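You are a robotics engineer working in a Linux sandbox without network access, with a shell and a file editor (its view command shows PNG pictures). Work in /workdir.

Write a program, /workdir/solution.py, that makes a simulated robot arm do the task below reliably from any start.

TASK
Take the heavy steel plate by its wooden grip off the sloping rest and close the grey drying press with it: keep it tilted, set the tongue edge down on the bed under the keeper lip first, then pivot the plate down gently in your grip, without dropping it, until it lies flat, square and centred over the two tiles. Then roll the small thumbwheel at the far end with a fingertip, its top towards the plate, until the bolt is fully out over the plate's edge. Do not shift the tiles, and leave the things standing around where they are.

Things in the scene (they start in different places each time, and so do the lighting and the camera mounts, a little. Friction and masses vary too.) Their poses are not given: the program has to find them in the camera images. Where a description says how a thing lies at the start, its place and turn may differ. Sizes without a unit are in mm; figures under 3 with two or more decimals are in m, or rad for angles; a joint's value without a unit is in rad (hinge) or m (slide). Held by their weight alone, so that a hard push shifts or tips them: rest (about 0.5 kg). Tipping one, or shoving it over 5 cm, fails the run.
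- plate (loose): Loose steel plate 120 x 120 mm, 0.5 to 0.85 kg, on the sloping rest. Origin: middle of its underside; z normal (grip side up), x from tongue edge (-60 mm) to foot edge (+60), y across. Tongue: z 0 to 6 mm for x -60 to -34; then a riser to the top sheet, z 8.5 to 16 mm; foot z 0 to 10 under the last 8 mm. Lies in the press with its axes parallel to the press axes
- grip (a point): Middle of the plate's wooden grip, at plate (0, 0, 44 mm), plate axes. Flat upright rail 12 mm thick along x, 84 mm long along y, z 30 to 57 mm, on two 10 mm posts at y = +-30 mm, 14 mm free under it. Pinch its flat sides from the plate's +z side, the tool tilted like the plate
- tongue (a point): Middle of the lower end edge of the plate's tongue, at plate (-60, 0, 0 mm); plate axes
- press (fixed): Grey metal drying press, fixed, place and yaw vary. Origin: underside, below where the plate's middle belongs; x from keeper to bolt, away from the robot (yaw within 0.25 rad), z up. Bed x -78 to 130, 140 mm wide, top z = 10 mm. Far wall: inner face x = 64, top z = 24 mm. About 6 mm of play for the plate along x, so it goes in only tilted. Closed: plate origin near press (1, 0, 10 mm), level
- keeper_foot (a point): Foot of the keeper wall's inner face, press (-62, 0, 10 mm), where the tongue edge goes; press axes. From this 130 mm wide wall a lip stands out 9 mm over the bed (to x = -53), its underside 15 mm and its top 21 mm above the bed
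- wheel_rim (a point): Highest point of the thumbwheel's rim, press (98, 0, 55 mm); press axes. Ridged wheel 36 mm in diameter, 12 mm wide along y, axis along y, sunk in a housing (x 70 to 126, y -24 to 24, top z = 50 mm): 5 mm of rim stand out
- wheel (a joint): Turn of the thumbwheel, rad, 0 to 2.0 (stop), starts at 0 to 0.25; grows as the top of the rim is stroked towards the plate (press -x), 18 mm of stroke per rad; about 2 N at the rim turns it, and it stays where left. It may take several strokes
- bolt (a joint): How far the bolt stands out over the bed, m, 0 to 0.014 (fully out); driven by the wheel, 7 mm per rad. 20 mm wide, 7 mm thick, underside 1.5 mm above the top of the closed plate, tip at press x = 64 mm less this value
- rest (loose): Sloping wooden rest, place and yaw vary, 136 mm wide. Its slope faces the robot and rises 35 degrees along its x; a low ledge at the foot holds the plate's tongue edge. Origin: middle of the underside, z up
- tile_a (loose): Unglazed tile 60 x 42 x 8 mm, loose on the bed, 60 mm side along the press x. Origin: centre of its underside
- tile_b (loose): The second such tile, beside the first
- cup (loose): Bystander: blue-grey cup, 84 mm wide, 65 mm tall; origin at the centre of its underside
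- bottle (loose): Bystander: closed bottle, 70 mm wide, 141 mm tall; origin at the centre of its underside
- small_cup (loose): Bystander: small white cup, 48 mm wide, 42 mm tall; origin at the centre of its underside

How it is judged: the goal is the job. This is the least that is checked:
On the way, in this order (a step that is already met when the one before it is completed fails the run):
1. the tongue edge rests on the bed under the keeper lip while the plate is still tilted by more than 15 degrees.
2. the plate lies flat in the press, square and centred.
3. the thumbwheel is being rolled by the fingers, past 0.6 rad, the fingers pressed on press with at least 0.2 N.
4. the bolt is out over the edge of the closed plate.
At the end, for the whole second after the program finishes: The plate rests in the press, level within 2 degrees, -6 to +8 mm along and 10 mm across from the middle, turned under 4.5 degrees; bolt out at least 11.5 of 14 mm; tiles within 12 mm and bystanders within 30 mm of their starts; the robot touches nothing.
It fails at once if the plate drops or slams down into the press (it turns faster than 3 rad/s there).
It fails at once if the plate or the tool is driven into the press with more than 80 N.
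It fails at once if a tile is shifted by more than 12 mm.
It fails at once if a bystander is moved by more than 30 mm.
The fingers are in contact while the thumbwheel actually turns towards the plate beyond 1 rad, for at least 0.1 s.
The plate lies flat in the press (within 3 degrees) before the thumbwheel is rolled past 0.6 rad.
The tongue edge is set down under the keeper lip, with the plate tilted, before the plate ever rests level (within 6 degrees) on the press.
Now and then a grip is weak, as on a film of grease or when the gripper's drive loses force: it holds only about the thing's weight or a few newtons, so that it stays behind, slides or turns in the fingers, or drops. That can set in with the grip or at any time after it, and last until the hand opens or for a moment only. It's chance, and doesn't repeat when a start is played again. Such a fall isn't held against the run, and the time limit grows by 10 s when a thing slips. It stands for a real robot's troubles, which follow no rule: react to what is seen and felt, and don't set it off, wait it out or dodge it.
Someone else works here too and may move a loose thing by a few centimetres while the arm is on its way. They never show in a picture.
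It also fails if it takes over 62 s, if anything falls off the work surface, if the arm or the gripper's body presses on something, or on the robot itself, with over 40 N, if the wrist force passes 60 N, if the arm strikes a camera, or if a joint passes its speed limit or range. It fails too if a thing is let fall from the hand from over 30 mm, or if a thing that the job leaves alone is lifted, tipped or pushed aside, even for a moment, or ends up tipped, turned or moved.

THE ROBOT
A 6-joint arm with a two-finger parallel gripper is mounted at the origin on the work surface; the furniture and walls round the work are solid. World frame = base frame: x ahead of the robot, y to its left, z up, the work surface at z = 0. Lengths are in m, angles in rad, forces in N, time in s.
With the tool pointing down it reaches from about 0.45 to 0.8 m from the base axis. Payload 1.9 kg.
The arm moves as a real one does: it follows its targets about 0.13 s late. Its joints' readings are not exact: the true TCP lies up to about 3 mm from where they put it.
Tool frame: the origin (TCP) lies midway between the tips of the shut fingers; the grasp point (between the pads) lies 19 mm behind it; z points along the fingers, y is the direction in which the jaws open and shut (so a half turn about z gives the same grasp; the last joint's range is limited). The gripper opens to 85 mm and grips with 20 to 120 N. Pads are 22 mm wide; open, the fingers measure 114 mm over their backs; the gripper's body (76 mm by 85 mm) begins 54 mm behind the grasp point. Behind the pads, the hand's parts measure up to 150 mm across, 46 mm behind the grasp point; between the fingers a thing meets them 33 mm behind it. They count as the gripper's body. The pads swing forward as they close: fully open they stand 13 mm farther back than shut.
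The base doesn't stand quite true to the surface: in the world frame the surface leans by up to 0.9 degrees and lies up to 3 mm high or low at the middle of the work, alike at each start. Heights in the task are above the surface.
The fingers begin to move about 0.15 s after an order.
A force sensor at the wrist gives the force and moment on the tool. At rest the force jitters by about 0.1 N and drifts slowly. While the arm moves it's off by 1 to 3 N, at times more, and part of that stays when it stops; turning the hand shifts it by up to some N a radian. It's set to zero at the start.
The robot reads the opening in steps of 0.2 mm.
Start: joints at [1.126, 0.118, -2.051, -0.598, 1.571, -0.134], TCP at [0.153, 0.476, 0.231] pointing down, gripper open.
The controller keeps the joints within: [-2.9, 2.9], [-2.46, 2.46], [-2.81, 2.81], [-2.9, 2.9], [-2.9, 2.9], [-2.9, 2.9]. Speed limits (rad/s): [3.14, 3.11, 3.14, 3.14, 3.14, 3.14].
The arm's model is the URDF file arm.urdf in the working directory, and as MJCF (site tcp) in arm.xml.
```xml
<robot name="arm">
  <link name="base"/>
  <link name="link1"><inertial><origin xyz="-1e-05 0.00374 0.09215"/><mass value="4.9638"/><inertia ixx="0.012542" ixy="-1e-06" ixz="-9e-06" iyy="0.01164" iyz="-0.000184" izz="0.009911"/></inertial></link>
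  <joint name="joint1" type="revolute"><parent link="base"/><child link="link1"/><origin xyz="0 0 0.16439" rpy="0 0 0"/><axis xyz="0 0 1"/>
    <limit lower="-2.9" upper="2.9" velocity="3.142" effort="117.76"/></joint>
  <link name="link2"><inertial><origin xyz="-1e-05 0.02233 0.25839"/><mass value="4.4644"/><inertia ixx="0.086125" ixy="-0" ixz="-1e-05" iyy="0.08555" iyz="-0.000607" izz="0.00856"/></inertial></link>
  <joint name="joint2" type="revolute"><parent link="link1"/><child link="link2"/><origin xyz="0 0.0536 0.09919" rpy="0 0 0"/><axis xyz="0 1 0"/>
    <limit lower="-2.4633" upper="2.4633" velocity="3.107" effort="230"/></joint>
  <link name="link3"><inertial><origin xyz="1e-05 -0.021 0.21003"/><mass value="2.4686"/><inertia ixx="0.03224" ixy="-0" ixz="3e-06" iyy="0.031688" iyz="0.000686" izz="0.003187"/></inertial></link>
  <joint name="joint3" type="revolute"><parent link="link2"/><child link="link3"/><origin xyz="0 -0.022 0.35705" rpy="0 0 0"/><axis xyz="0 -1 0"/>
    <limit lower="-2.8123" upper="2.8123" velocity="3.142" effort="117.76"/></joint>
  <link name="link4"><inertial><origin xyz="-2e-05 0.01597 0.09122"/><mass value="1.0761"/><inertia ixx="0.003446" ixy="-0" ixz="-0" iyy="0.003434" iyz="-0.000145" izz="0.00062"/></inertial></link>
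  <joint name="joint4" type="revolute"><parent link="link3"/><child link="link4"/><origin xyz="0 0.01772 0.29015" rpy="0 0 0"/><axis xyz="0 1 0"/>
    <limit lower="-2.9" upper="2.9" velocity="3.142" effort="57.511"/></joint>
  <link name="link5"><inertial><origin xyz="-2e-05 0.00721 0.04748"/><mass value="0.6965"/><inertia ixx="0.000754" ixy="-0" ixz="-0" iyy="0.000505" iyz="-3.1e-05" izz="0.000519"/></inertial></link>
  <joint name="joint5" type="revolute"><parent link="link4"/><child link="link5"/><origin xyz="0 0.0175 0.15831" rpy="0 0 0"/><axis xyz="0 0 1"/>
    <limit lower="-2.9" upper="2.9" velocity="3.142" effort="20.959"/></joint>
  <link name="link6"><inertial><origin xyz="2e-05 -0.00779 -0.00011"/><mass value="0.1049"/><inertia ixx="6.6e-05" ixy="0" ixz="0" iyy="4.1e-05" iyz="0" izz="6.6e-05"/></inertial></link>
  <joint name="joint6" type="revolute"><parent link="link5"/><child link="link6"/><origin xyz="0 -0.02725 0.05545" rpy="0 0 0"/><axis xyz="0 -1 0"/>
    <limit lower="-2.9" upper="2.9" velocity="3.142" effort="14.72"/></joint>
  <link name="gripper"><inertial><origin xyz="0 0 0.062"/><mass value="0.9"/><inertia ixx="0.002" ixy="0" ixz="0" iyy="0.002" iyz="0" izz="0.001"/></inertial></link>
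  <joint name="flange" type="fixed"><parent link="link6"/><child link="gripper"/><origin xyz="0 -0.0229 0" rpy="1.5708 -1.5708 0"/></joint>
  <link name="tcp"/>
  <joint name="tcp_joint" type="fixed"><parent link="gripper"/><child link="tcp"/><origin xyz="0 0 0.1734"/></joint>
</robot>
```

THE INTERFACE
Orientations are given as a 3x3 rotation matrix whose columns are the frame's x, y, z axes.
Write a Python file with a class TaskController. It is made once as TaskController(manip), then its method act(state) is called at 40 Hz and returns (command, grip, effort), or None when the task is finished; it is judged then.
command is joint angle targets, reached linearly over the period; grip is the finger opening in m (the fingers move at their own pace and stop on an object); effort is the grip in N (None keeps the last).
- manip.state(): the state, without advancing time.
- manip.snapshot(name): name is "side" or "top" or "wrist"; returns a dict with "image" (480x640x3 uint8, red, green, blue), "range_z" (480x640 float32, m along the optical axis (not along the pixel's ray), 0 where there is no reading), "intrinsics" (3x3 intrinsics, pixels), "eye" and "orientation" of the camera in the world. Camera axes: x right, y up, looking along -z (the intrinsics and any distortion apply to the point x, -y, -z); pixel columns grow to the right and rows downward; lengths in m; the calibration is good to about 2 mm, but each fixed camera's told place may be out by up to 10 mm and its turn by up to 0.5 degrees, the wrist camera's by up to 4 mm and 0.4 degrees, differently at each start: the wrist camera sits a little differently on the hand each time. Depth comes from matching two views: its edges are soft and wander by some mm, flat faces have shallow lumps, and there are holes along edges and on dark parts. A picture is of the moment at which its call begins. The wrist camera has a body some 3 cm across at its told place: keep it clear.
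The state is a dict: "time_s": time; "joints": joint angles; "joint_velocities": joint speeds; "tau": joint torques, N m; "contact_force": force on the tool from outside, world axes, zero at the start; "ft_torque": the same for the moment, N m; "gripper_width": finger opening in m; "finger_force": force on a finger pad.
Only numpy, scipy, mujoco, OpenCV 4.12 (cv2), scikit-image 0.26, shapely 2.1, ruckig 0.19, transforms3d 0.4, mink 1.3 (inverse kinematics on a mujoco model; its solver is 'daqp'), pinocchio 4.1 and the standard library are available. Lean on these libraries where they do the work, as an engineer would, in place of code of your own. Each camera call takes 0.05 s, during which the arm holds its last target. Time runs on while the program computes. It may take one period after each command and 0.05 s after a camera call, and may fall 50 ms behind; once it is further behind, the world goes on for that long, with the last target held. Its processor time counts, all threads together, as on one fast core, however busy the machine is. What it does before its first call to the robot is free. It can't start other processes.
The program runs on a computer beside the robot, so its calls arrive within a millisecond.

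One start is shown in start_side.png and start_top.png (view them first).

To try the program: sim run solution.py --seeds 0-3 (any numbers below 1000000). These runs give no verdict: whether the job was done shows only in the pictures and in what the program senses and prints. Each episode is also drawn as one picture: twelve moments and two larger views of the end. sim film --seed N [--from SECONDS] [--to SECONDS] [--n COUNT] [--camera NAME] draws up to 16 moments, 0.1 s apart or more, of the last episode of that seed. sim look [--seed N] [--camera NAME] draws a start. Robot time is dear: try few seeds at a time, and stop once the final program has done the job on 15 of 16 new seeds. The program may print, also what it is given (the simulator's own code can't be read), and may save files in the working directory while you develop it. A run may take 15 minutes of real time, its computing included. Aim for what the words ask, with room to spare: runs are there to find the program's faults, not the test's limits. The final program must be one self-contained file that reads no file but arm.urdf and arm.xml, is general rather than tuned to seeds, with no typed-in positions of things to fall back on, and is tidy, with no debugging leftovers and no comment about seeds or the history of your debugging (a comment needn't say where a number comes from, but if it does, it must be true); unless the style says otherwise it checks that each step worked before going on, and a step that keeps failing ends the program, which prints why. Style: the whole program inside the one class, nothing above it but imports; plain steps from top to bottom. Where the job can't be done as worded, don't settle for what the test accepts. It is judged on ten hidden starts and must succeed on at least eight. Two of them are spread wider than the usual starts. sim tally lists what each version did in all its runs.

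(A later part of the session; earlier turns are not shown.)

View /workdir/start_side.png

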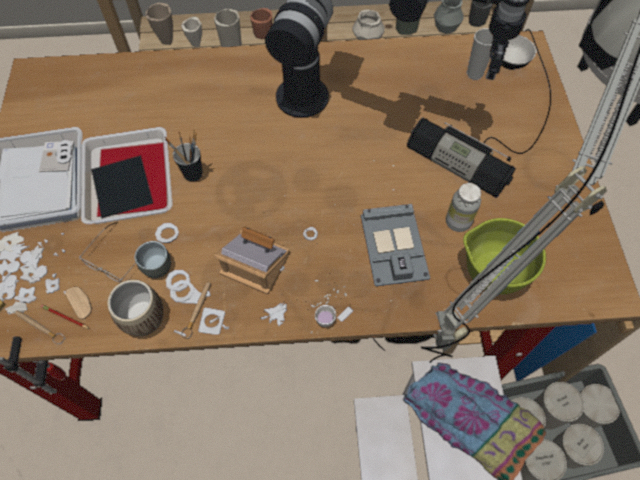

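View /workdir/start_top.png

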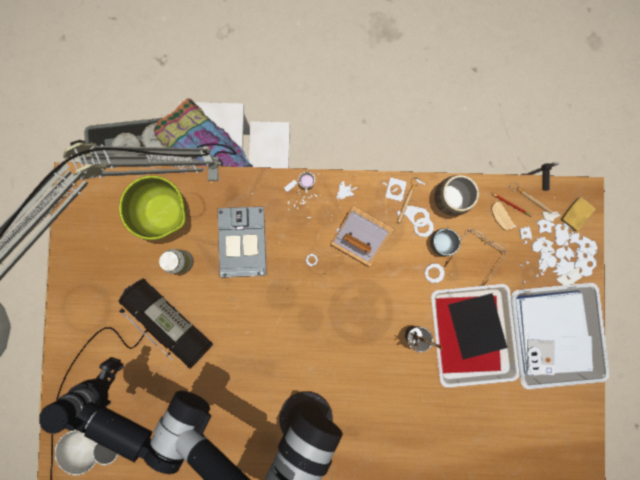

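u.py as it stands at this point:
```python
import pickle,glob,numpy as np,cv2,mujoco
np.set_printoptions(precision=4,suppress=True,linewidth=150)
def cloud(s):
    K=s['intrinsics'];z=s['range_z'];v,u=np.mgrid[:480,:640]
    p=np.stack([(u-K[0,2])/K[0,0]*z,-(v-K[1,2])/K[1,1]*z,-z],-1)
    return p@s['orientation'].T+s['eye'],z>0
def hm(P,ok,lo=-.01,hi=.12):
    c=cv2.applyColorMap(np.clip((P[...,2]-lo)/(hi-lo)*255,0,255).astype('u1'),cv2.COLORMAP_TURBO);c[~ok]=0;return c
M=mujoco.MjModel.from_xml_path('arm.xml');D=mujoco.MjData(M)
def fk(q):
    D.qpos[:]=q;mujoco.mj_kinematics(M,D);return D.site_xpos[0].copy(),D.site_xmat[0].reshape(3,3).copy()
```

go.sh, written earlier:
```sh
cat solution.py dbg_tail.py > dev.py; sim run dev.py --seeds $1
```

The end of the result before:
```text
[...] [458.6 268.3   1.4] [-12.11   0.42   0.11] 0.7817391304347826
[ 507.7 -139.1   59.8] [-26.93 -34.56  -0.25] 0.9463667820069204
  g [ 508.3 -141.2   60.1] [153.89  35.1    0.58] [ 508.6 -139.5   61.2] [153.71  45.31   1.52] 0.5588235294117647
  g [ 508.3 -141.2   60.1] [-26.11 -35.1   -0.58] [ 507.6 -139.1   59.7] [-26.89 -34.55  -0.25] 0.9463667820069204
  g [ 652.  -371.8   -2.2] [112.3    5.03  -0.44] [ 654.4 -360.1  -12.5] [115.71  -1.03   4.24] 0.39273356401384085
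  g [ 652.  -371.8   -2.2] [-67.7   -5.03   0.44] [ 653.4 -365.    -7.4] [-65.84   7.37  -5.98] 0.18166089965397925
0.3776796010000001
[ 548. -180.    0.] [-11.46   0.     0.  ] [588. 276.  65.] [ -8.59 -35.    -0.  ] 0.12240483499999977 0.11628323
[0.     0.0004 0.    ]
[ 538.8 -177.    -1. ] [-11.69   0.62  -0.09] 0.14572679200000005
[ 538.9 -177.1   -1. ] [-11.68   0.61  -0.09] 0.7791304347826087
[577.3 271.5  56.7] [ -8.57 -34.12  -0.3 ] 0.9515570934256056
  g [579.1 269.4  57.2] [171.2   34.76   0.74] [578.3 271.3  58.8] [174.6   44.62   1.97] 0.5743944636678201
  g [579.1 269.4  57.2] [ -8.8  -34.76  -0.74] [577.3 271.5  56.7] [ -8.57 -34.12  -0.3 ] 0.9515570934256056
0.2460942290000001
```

```bash
cd /workdir; sh go.sh 0
```

```text
seed 0: ran (40.56 s, 3.23 s of it while the program computed)
  peaks (forces smoothed over 0.04 s; joint_speed as a share of its limit): {'wrist_N': 14.89, 'joint_speed': 0.39}
  printed:
    4.4 locate_plate [0.66, 0.66, 0.66, 0.39] inpress [-54.4 332.6  58.5] [ 20.75 -34.62   0.06] inhand [   6.   -15.2 -109.8] [  7.01 -34.5    0.11] F [-0.1 -0.8 -0.3] ff 0
    7.2 plate_stayed [0.88, 0.88] inpress [-56.  331.8  59. ] [ 21.04 -34.84  -0.37] inhand [ -1.8  -1.3 -52.5] [ 0.19 -0.13 -0.29] F [ 0.  -0.4  0.5] ff 0
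    8.7 plate_stayed [0.7, 0.7, 0.69, 0.47] inpress [-56.5 331.4  58.7] [ 20.83 -34.82  -0.25] inhand [-0.7 -0.3 -0.1] [-0.2   0.04  0.01] F [ 0.  -0.9 -0.1] ff 0
    10.3 see_plate_in [0.67, 0.67, 0.67, 0.44] inpress [-57.4 331.1  58.6] [ 21.68 -34.91  -0.63] inhand [-1.7 -0.3  0.2] [0.66 0.05 0.11] F [2.1 0.9 0.8] ff 31
    11.5 see_plate_in [0.68, 0.68, 0.68, 0.44] inpress [-55.8 331.9  68.1] [ 20.71 -34.96  -0.07] inhand [-0.4  0.3 -2.3] [-0.08 -0.18  0.12] F [-0.3 -0.8 -7.1] ff 97
    15.3 see_plate_in [0.68, 0.68, 0.45, 0.68] inpress [10.5  0.4 64.1] [  0.2  -25.01  -0.05] inhand [-0.4  0.4 -2.3] [ 0.08 -0.17  0.14] F [-0.2 -0.8 -6.6] ff 97
    19.7 see_plate_in [0.38, 0.38, 0.36, 0.6, 0.24, 0.27] inpress [-6.5  0.1 37.3] [  0.03 -25.01   0.2 ] inhand [-0.3  0.4 -2.1] [ 0.08 -0.11  0.32] F [ 5.4 -2.1 -7.6] ff 97
    26.0 check_closed [0.85, 0.85] inpress [ 2.9 -0.3 10.4] [ 0.54  0.08 -0.01] inhand [  3.4   0.2 -54.9] [ 0.54 -0.1   0.32] F [-0.2 -0.9  0.2] ff 0
    30.4 bolt 7.7
    33.1 bolt 12.3
    35.6 bolt 15.1
    38.4 bolt 15.1
    Done: the plate lies in the press and the bolt is out.
    d/r_1799214732477675526.pkl cam -0.0006
seed 0 drawn, picture: /workdir/pics/film_8_0.png
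1 run
```

```bash
cd /workdir; cat > pl.py <<'E'
import sys
from u import *
def load(i=-1): return pickle.load(open(sorted(glob.glob('d/r_*'))[i] if isinstance(i,int) else i,'rb'))
def plot(L,t0,t1,out='m.png'):
    R=[r for r in L['rows'] if t0<=r['time_s']<=t1];t=np.array([r['time_s'] for r in R]);Pr=L['press'][:3,:3]
    F=np.array([r['contact_force'] for r in R])@Pr;Tq=np.array([r['ft_torque'] for r in R])@Pr
    tg=(np.array([r['target'][:3,3] for r in R])-L['press'][:3,3])@Pr*1000;ac=(np.array([fk(r['joints'])[0] for r in R])-L['press'][:3,3])@Pr*1000
    g=np.array([[r['gripper_width']*1000,r['finger_force'],r['grip']*1000] for r in R])
    ps=[('F',F),('T',Tq),('x',np.c_[tg[:,0],ac[:,0]]),('z',np.c_[tg[:,2],ac[:,2]]),('err',np.clip(ac-tg,-3,3)),('grip',g)];ims=[]
    for n,Y in ps:
        I=np.full((230,1600,3),255,'u1');lo,hi=Y.min(),Y.max()+1e-6;X=60+(t-t0)/(t1-t0)*1530
        for v in np.linspace(lo,hi,6):
            y=int(215-(v-lo)/(hi-lo)*200);cv2.line(I,(60,y),(1600,y),(220,)*3);cv2.putText(I,f'{v:.2f}',(0,y+4),0,.4,(0,0,0))
        for v in np.arange(np.ceil(t0),t1):
            x=int(60+(v-t0)/(t1-t0)*1530);cv2.line(I,(x,0),(x,230),(220,)*3);cv2.putText(I,f'{v:.0f}',(x,228),0,.4,(0,0,0))
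        for k in range(Y.shape[1]):cv2.polylines(I,[np.c_[X,215-(Y[:,k]-lo)/(hi-lo)*200].astype('i4')],False,[(0,0,255),(0,160,0),(255,0,0)][k],1,cv2.LINE_AA)
        cv2.putText(I,n,(70,20),0,.7,(0,0,0),2);ims.append(I)
    cv2.imwrite(out,np.vstack(ims))
def phases(L):
    last=None
    for r in L['rows']:
        w=[x for x in r['w'] if x.split(':')[0] not in('line','wait','swing','touch','job')]
        if w!=last:print(f"{r['time_s']:.2f}",w[-1:] ,end='; ');last=w
if __name__=='__main__':
    a=sys.argv[1];L=load(int(a) if len(a)<5 else a);plot(L,float(sys.argv[2]),float(sys.argv[3]),*sys.argv[4:5])
E
python pl.py -1 8 26; python pl.py -1 26 40 m2.png; python -c "
from pl import *
L=load();phases(L)
S=L['shots'];ims=[s['image'][...,::-1] for s in S[3:]]
ims=ims[:9]+ims[-3:]
cv2.imwrite('m3.png',np.vstack([np.hstack(ims[i:i+3]) for i in range(0,12,3)]))"
```

View /workdir/m.png

View /workdir/m2.png

View /workdir/m3.png

```text
0.00 ['measure_press:89']; 2.27 ['measure_press:90']; 2.58 ['locate_plate:123']; 4.12 ['locate_plate:124']; 4.38 ['grasp:132']; 6.91 ['plate_stayed:154']; 7.16 ['grasp:135']; 7.50 ['grasp:136']; 8.43 ['plate_stayed:154']; 8.68 ['grasp:143']; 9.21 ['grasp:146']; 9.91 ['grasp:147']; 10.26 ['lift:165']; 11.22 ['lift:166']; 11.47 ['carry:185']; 12.69 ['carry:186']; 14.32 ['carry:187']; 15.04 ['carry:188']; 15.29 ['set_tongue:194']; 15.78 ['set_tongue:196']; 16.73 ['set_tongue:197']; 17.21 ['set_tongue:198']; 17.41 ['set_tongue:200']; 18.01 ['set_tongue:202']; 18.06 ['set_tongue:203']; 18.21 ['set_tongue:204']; 19.51 ['set_tongue:206']; 19.71 ['pivot_down:219']; 23.48 ['pivot_down:220']; 23.68 ['pivot_down:224']; 24.53 ['let_go:230']; 24.93 ['let_go:231']; 25.18 ['let_go:232']; 25.71 ['check_closed:235']; 25.96 ['roll_bolt_out:248']; 27.06 ['roll_bolt_out:251']; 27.53 ['roll_bolt_out:252']; 27.73 ['roll_bolt_out:254']; 29.03 ['roll_bolt_out:262']; 30.03 ['roll_bolt_out:263']; 30.13 ['roll_bolt_out:264']; 30.28 ['roll_bolt_out:265']; 30.43 ['roll_bolt_out:251'];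 30.83 ['roll_bolt_out:252']; 31.03 ['roll_bolt_out:254']; 31.73 ['roll_bolt_out:262']; 32.73 ['roll_bolt_out:263']; 32.83 ['roll_bolt_out:264']; 32.98 ['roll_bolt_out:265']; 33.13 ['roll_bolt_out:251']; 33.53 ['roll_bolt_out:252']; 33.73 ['roll_bolt_out:254']; 34.16 ['roll_bolt_out:262']; 35.16 ['roll_bolt_out:263']; 35.26 ['roll_bolt_out:264']; 35.43 ['roll_bolt_out:265']; 35.58 ['roll_bolt_out:251']; 35.98 ['roll_bolt_out:252']; 36.18 ['roll_bolt_out:254']; 36.98 ['roll_bolt_out:262']; 37.98 ['roll_bolt_out:263']; 38.08 ['roll_bolt_out:264']; 38.26 ['roll_bolt_out:265']; 38.41 ['roll_bolt_out:271']; 39.01 ['roll_bolt_out:272']; 39.21 [];
```

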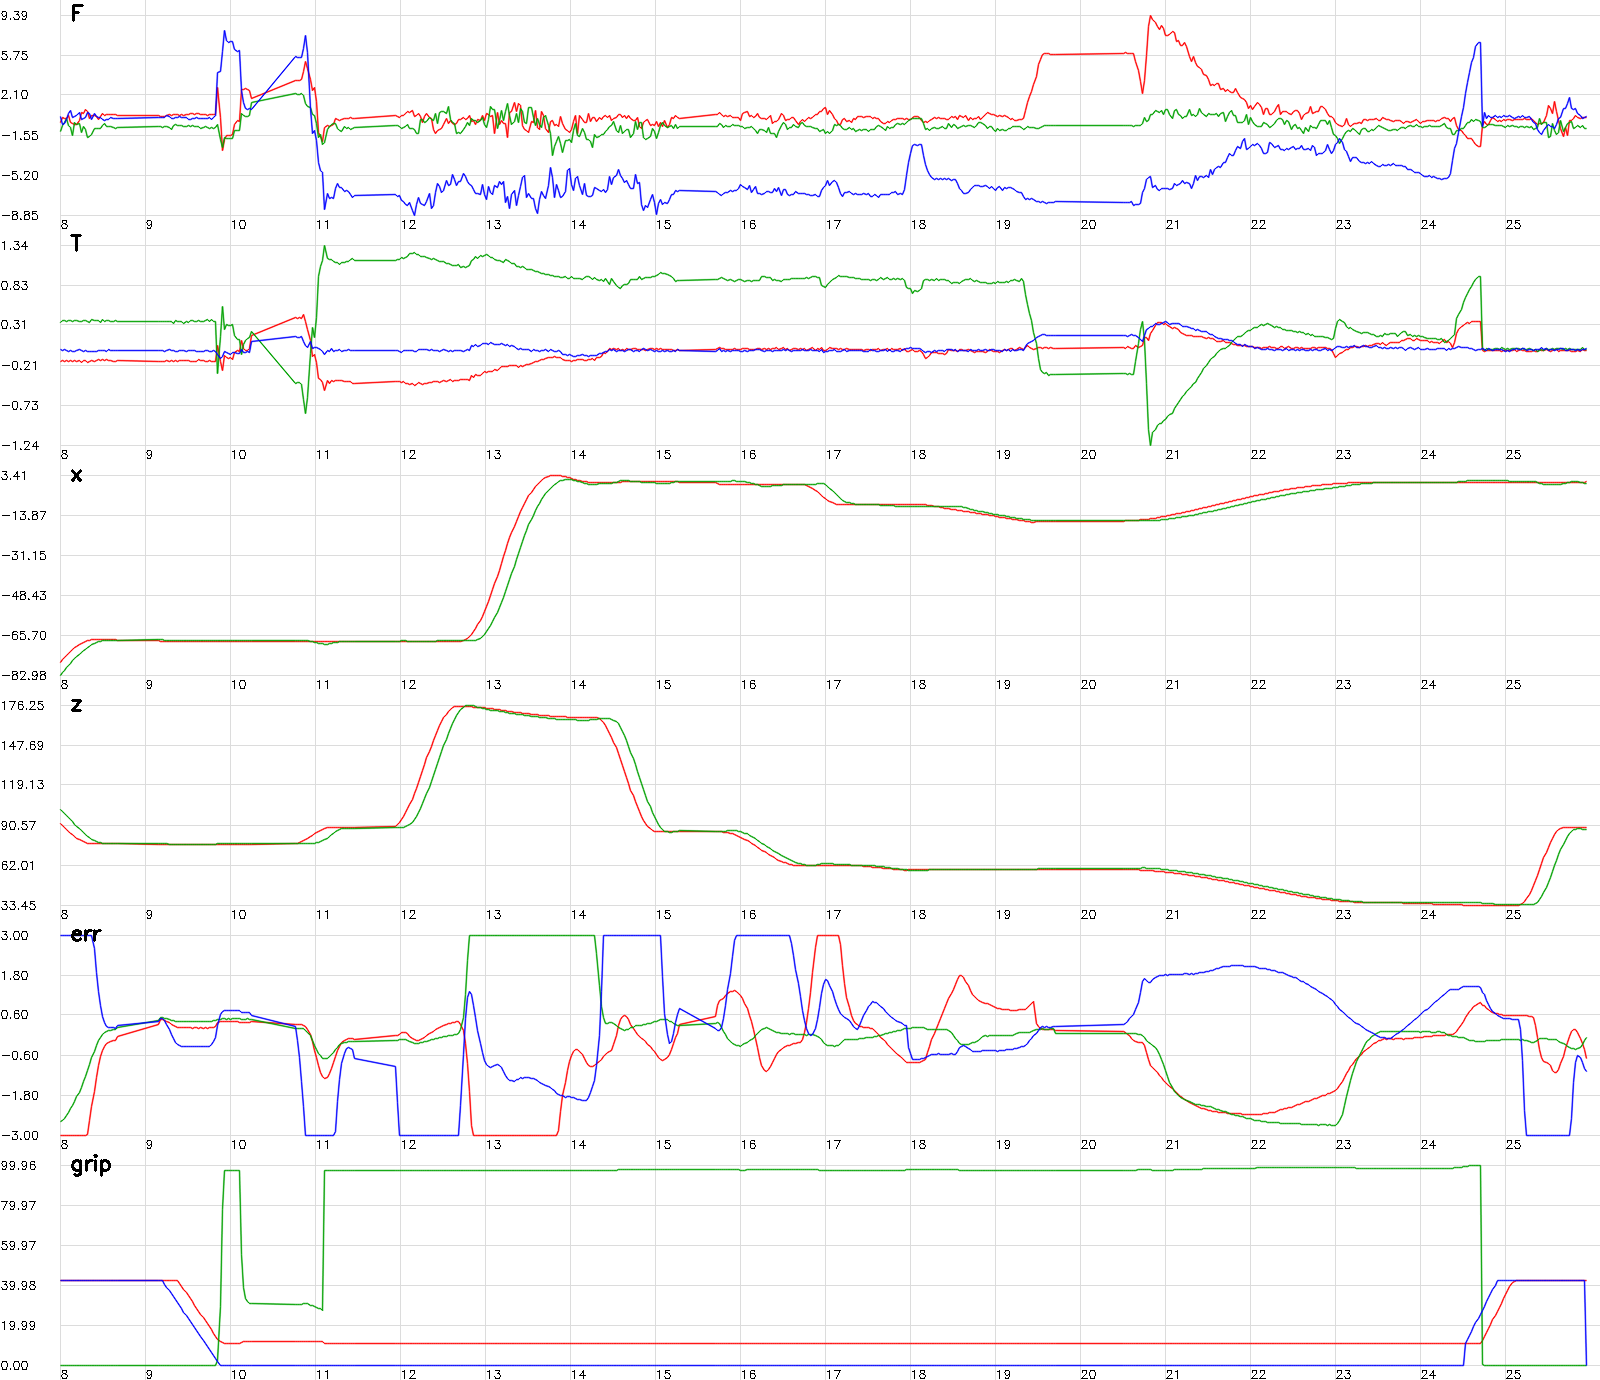

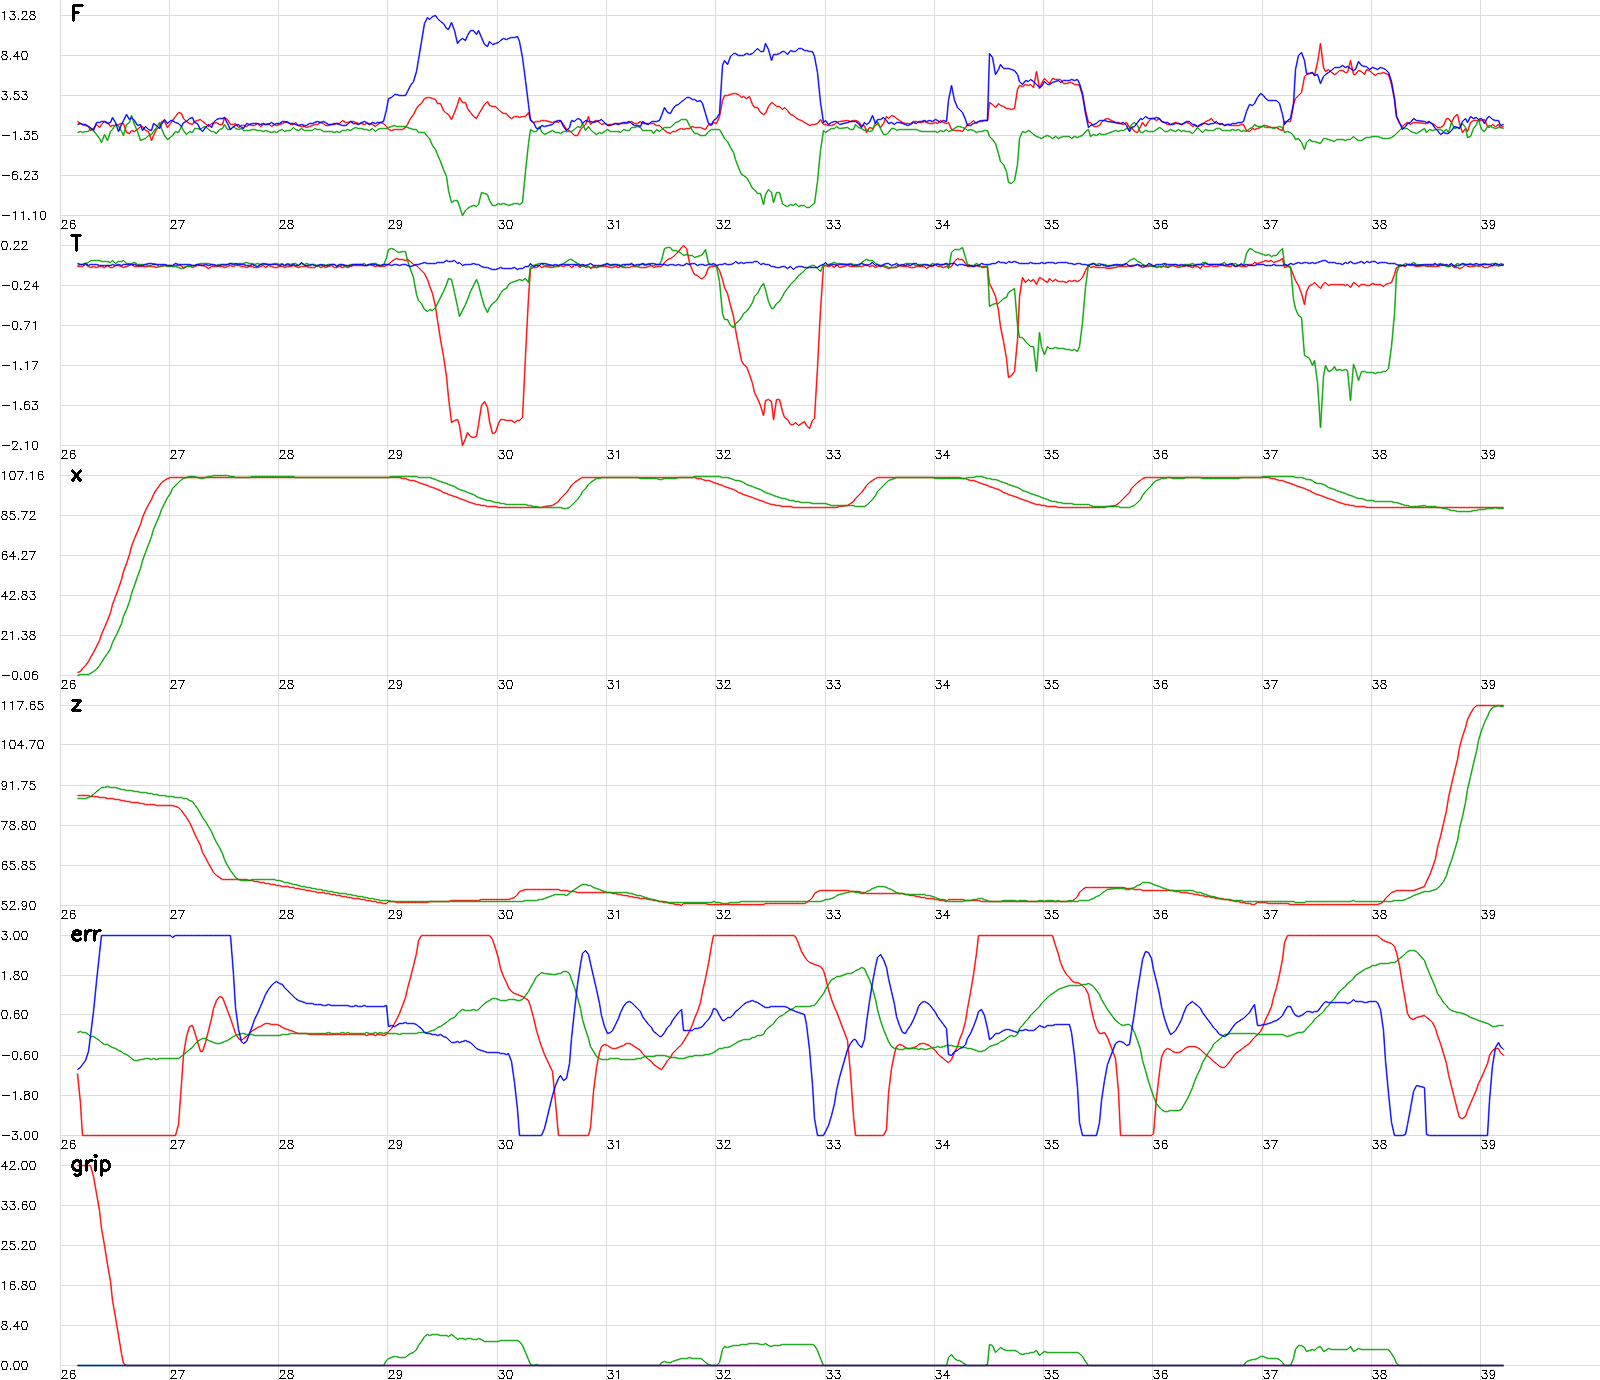

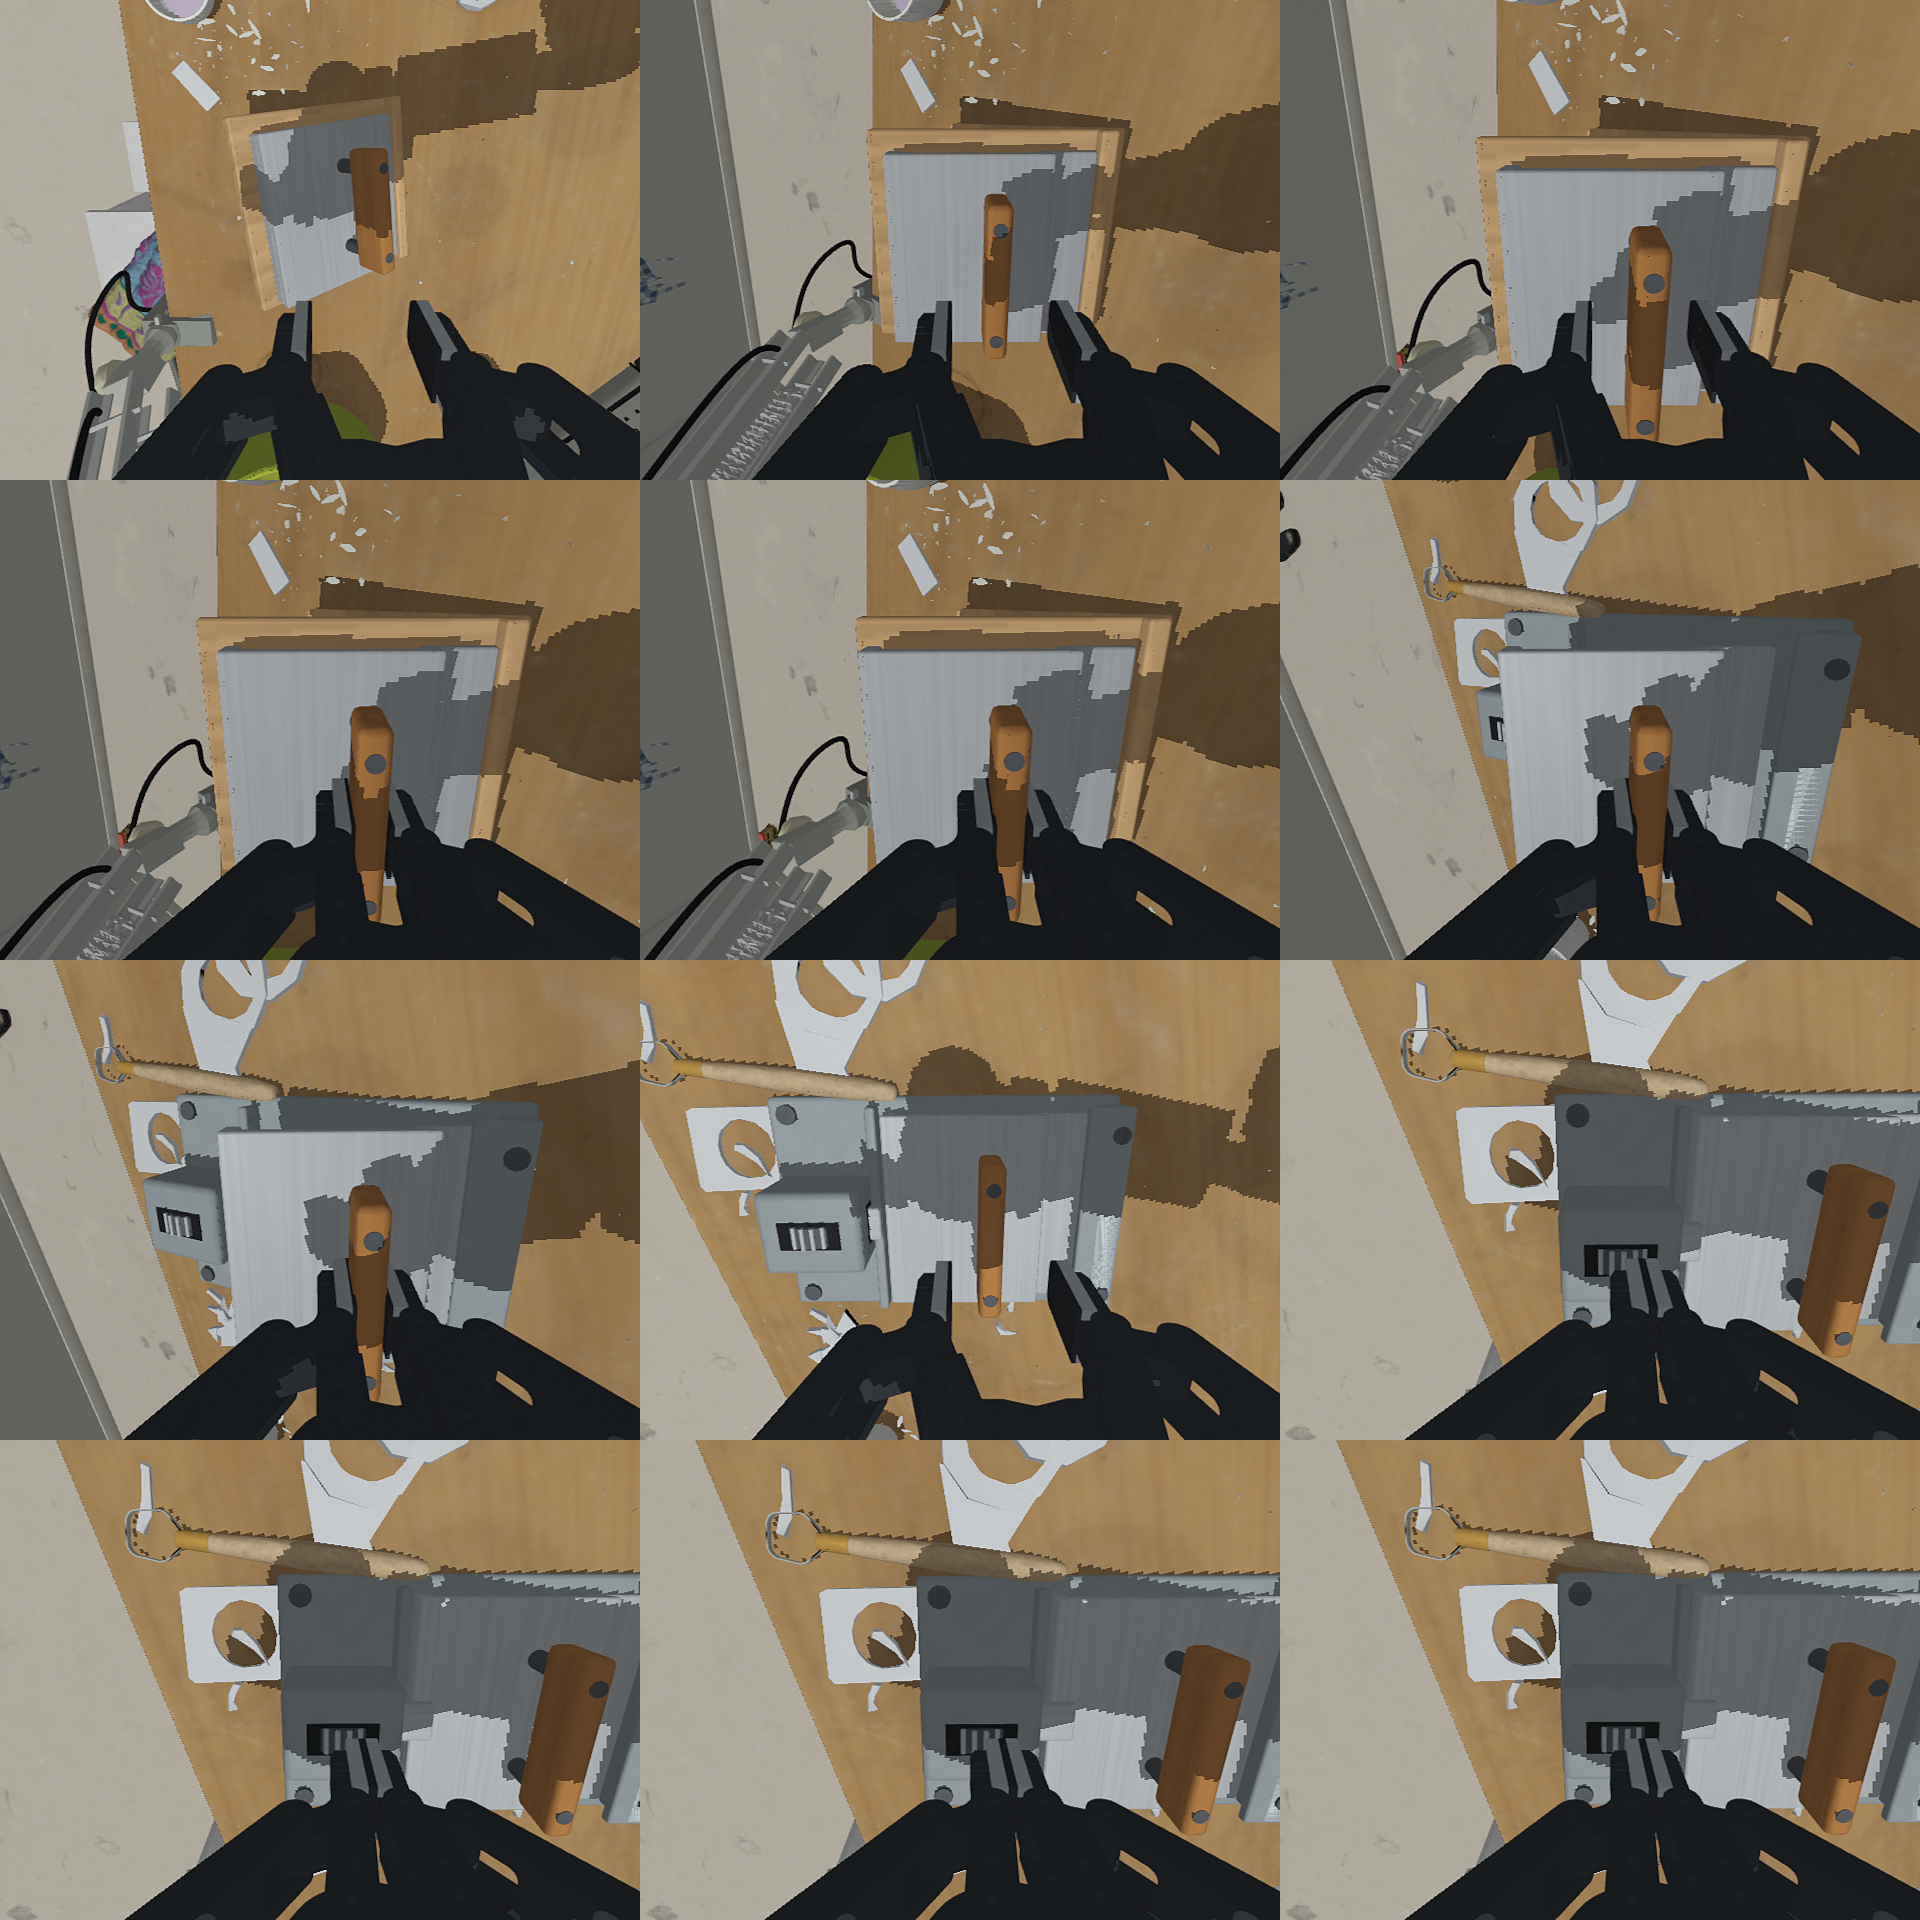

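```bash
cd /workdir; cat > t6.py <<'E'
from pl import *
L=load();R=[r for r in L['rows'] if 15<r['time_s']<39];t=np.array([r['time_s'] for r in R]);q=np.array([r['q'] for r in R]);a=np.array([r['joints'] for r in R])
ims=[]
for j in range(6):
    qd=np.interp(t-.15,t,q[:,j]);e=(a[:,j]-qd)*1000;v=np.gradient(qd,t)
    I=np.full((220,1700,3),255,'u1');X=(t-15)*70
    for y in range(10,220,20):cv2.line(I,(0,y),(1700,y),(220,)*3 if y!=110 else (0,0,0))
    for s in range(24):cv2.putText(I,str(15+s),(s*70,215),0,.4,(0,0,0))
    cv2.polylines(I,[np.c_[X,110-e*20].astype('i4')],False,(0,0,255));cv2.polylines(I,[np.c_[X,110-v*500].astype('i4')],False,(255,0,0));ims.append(I)
cv2.imwrite('m.png',np.vstack(ims))
E
python t6.py
```

View /workdir/m.png

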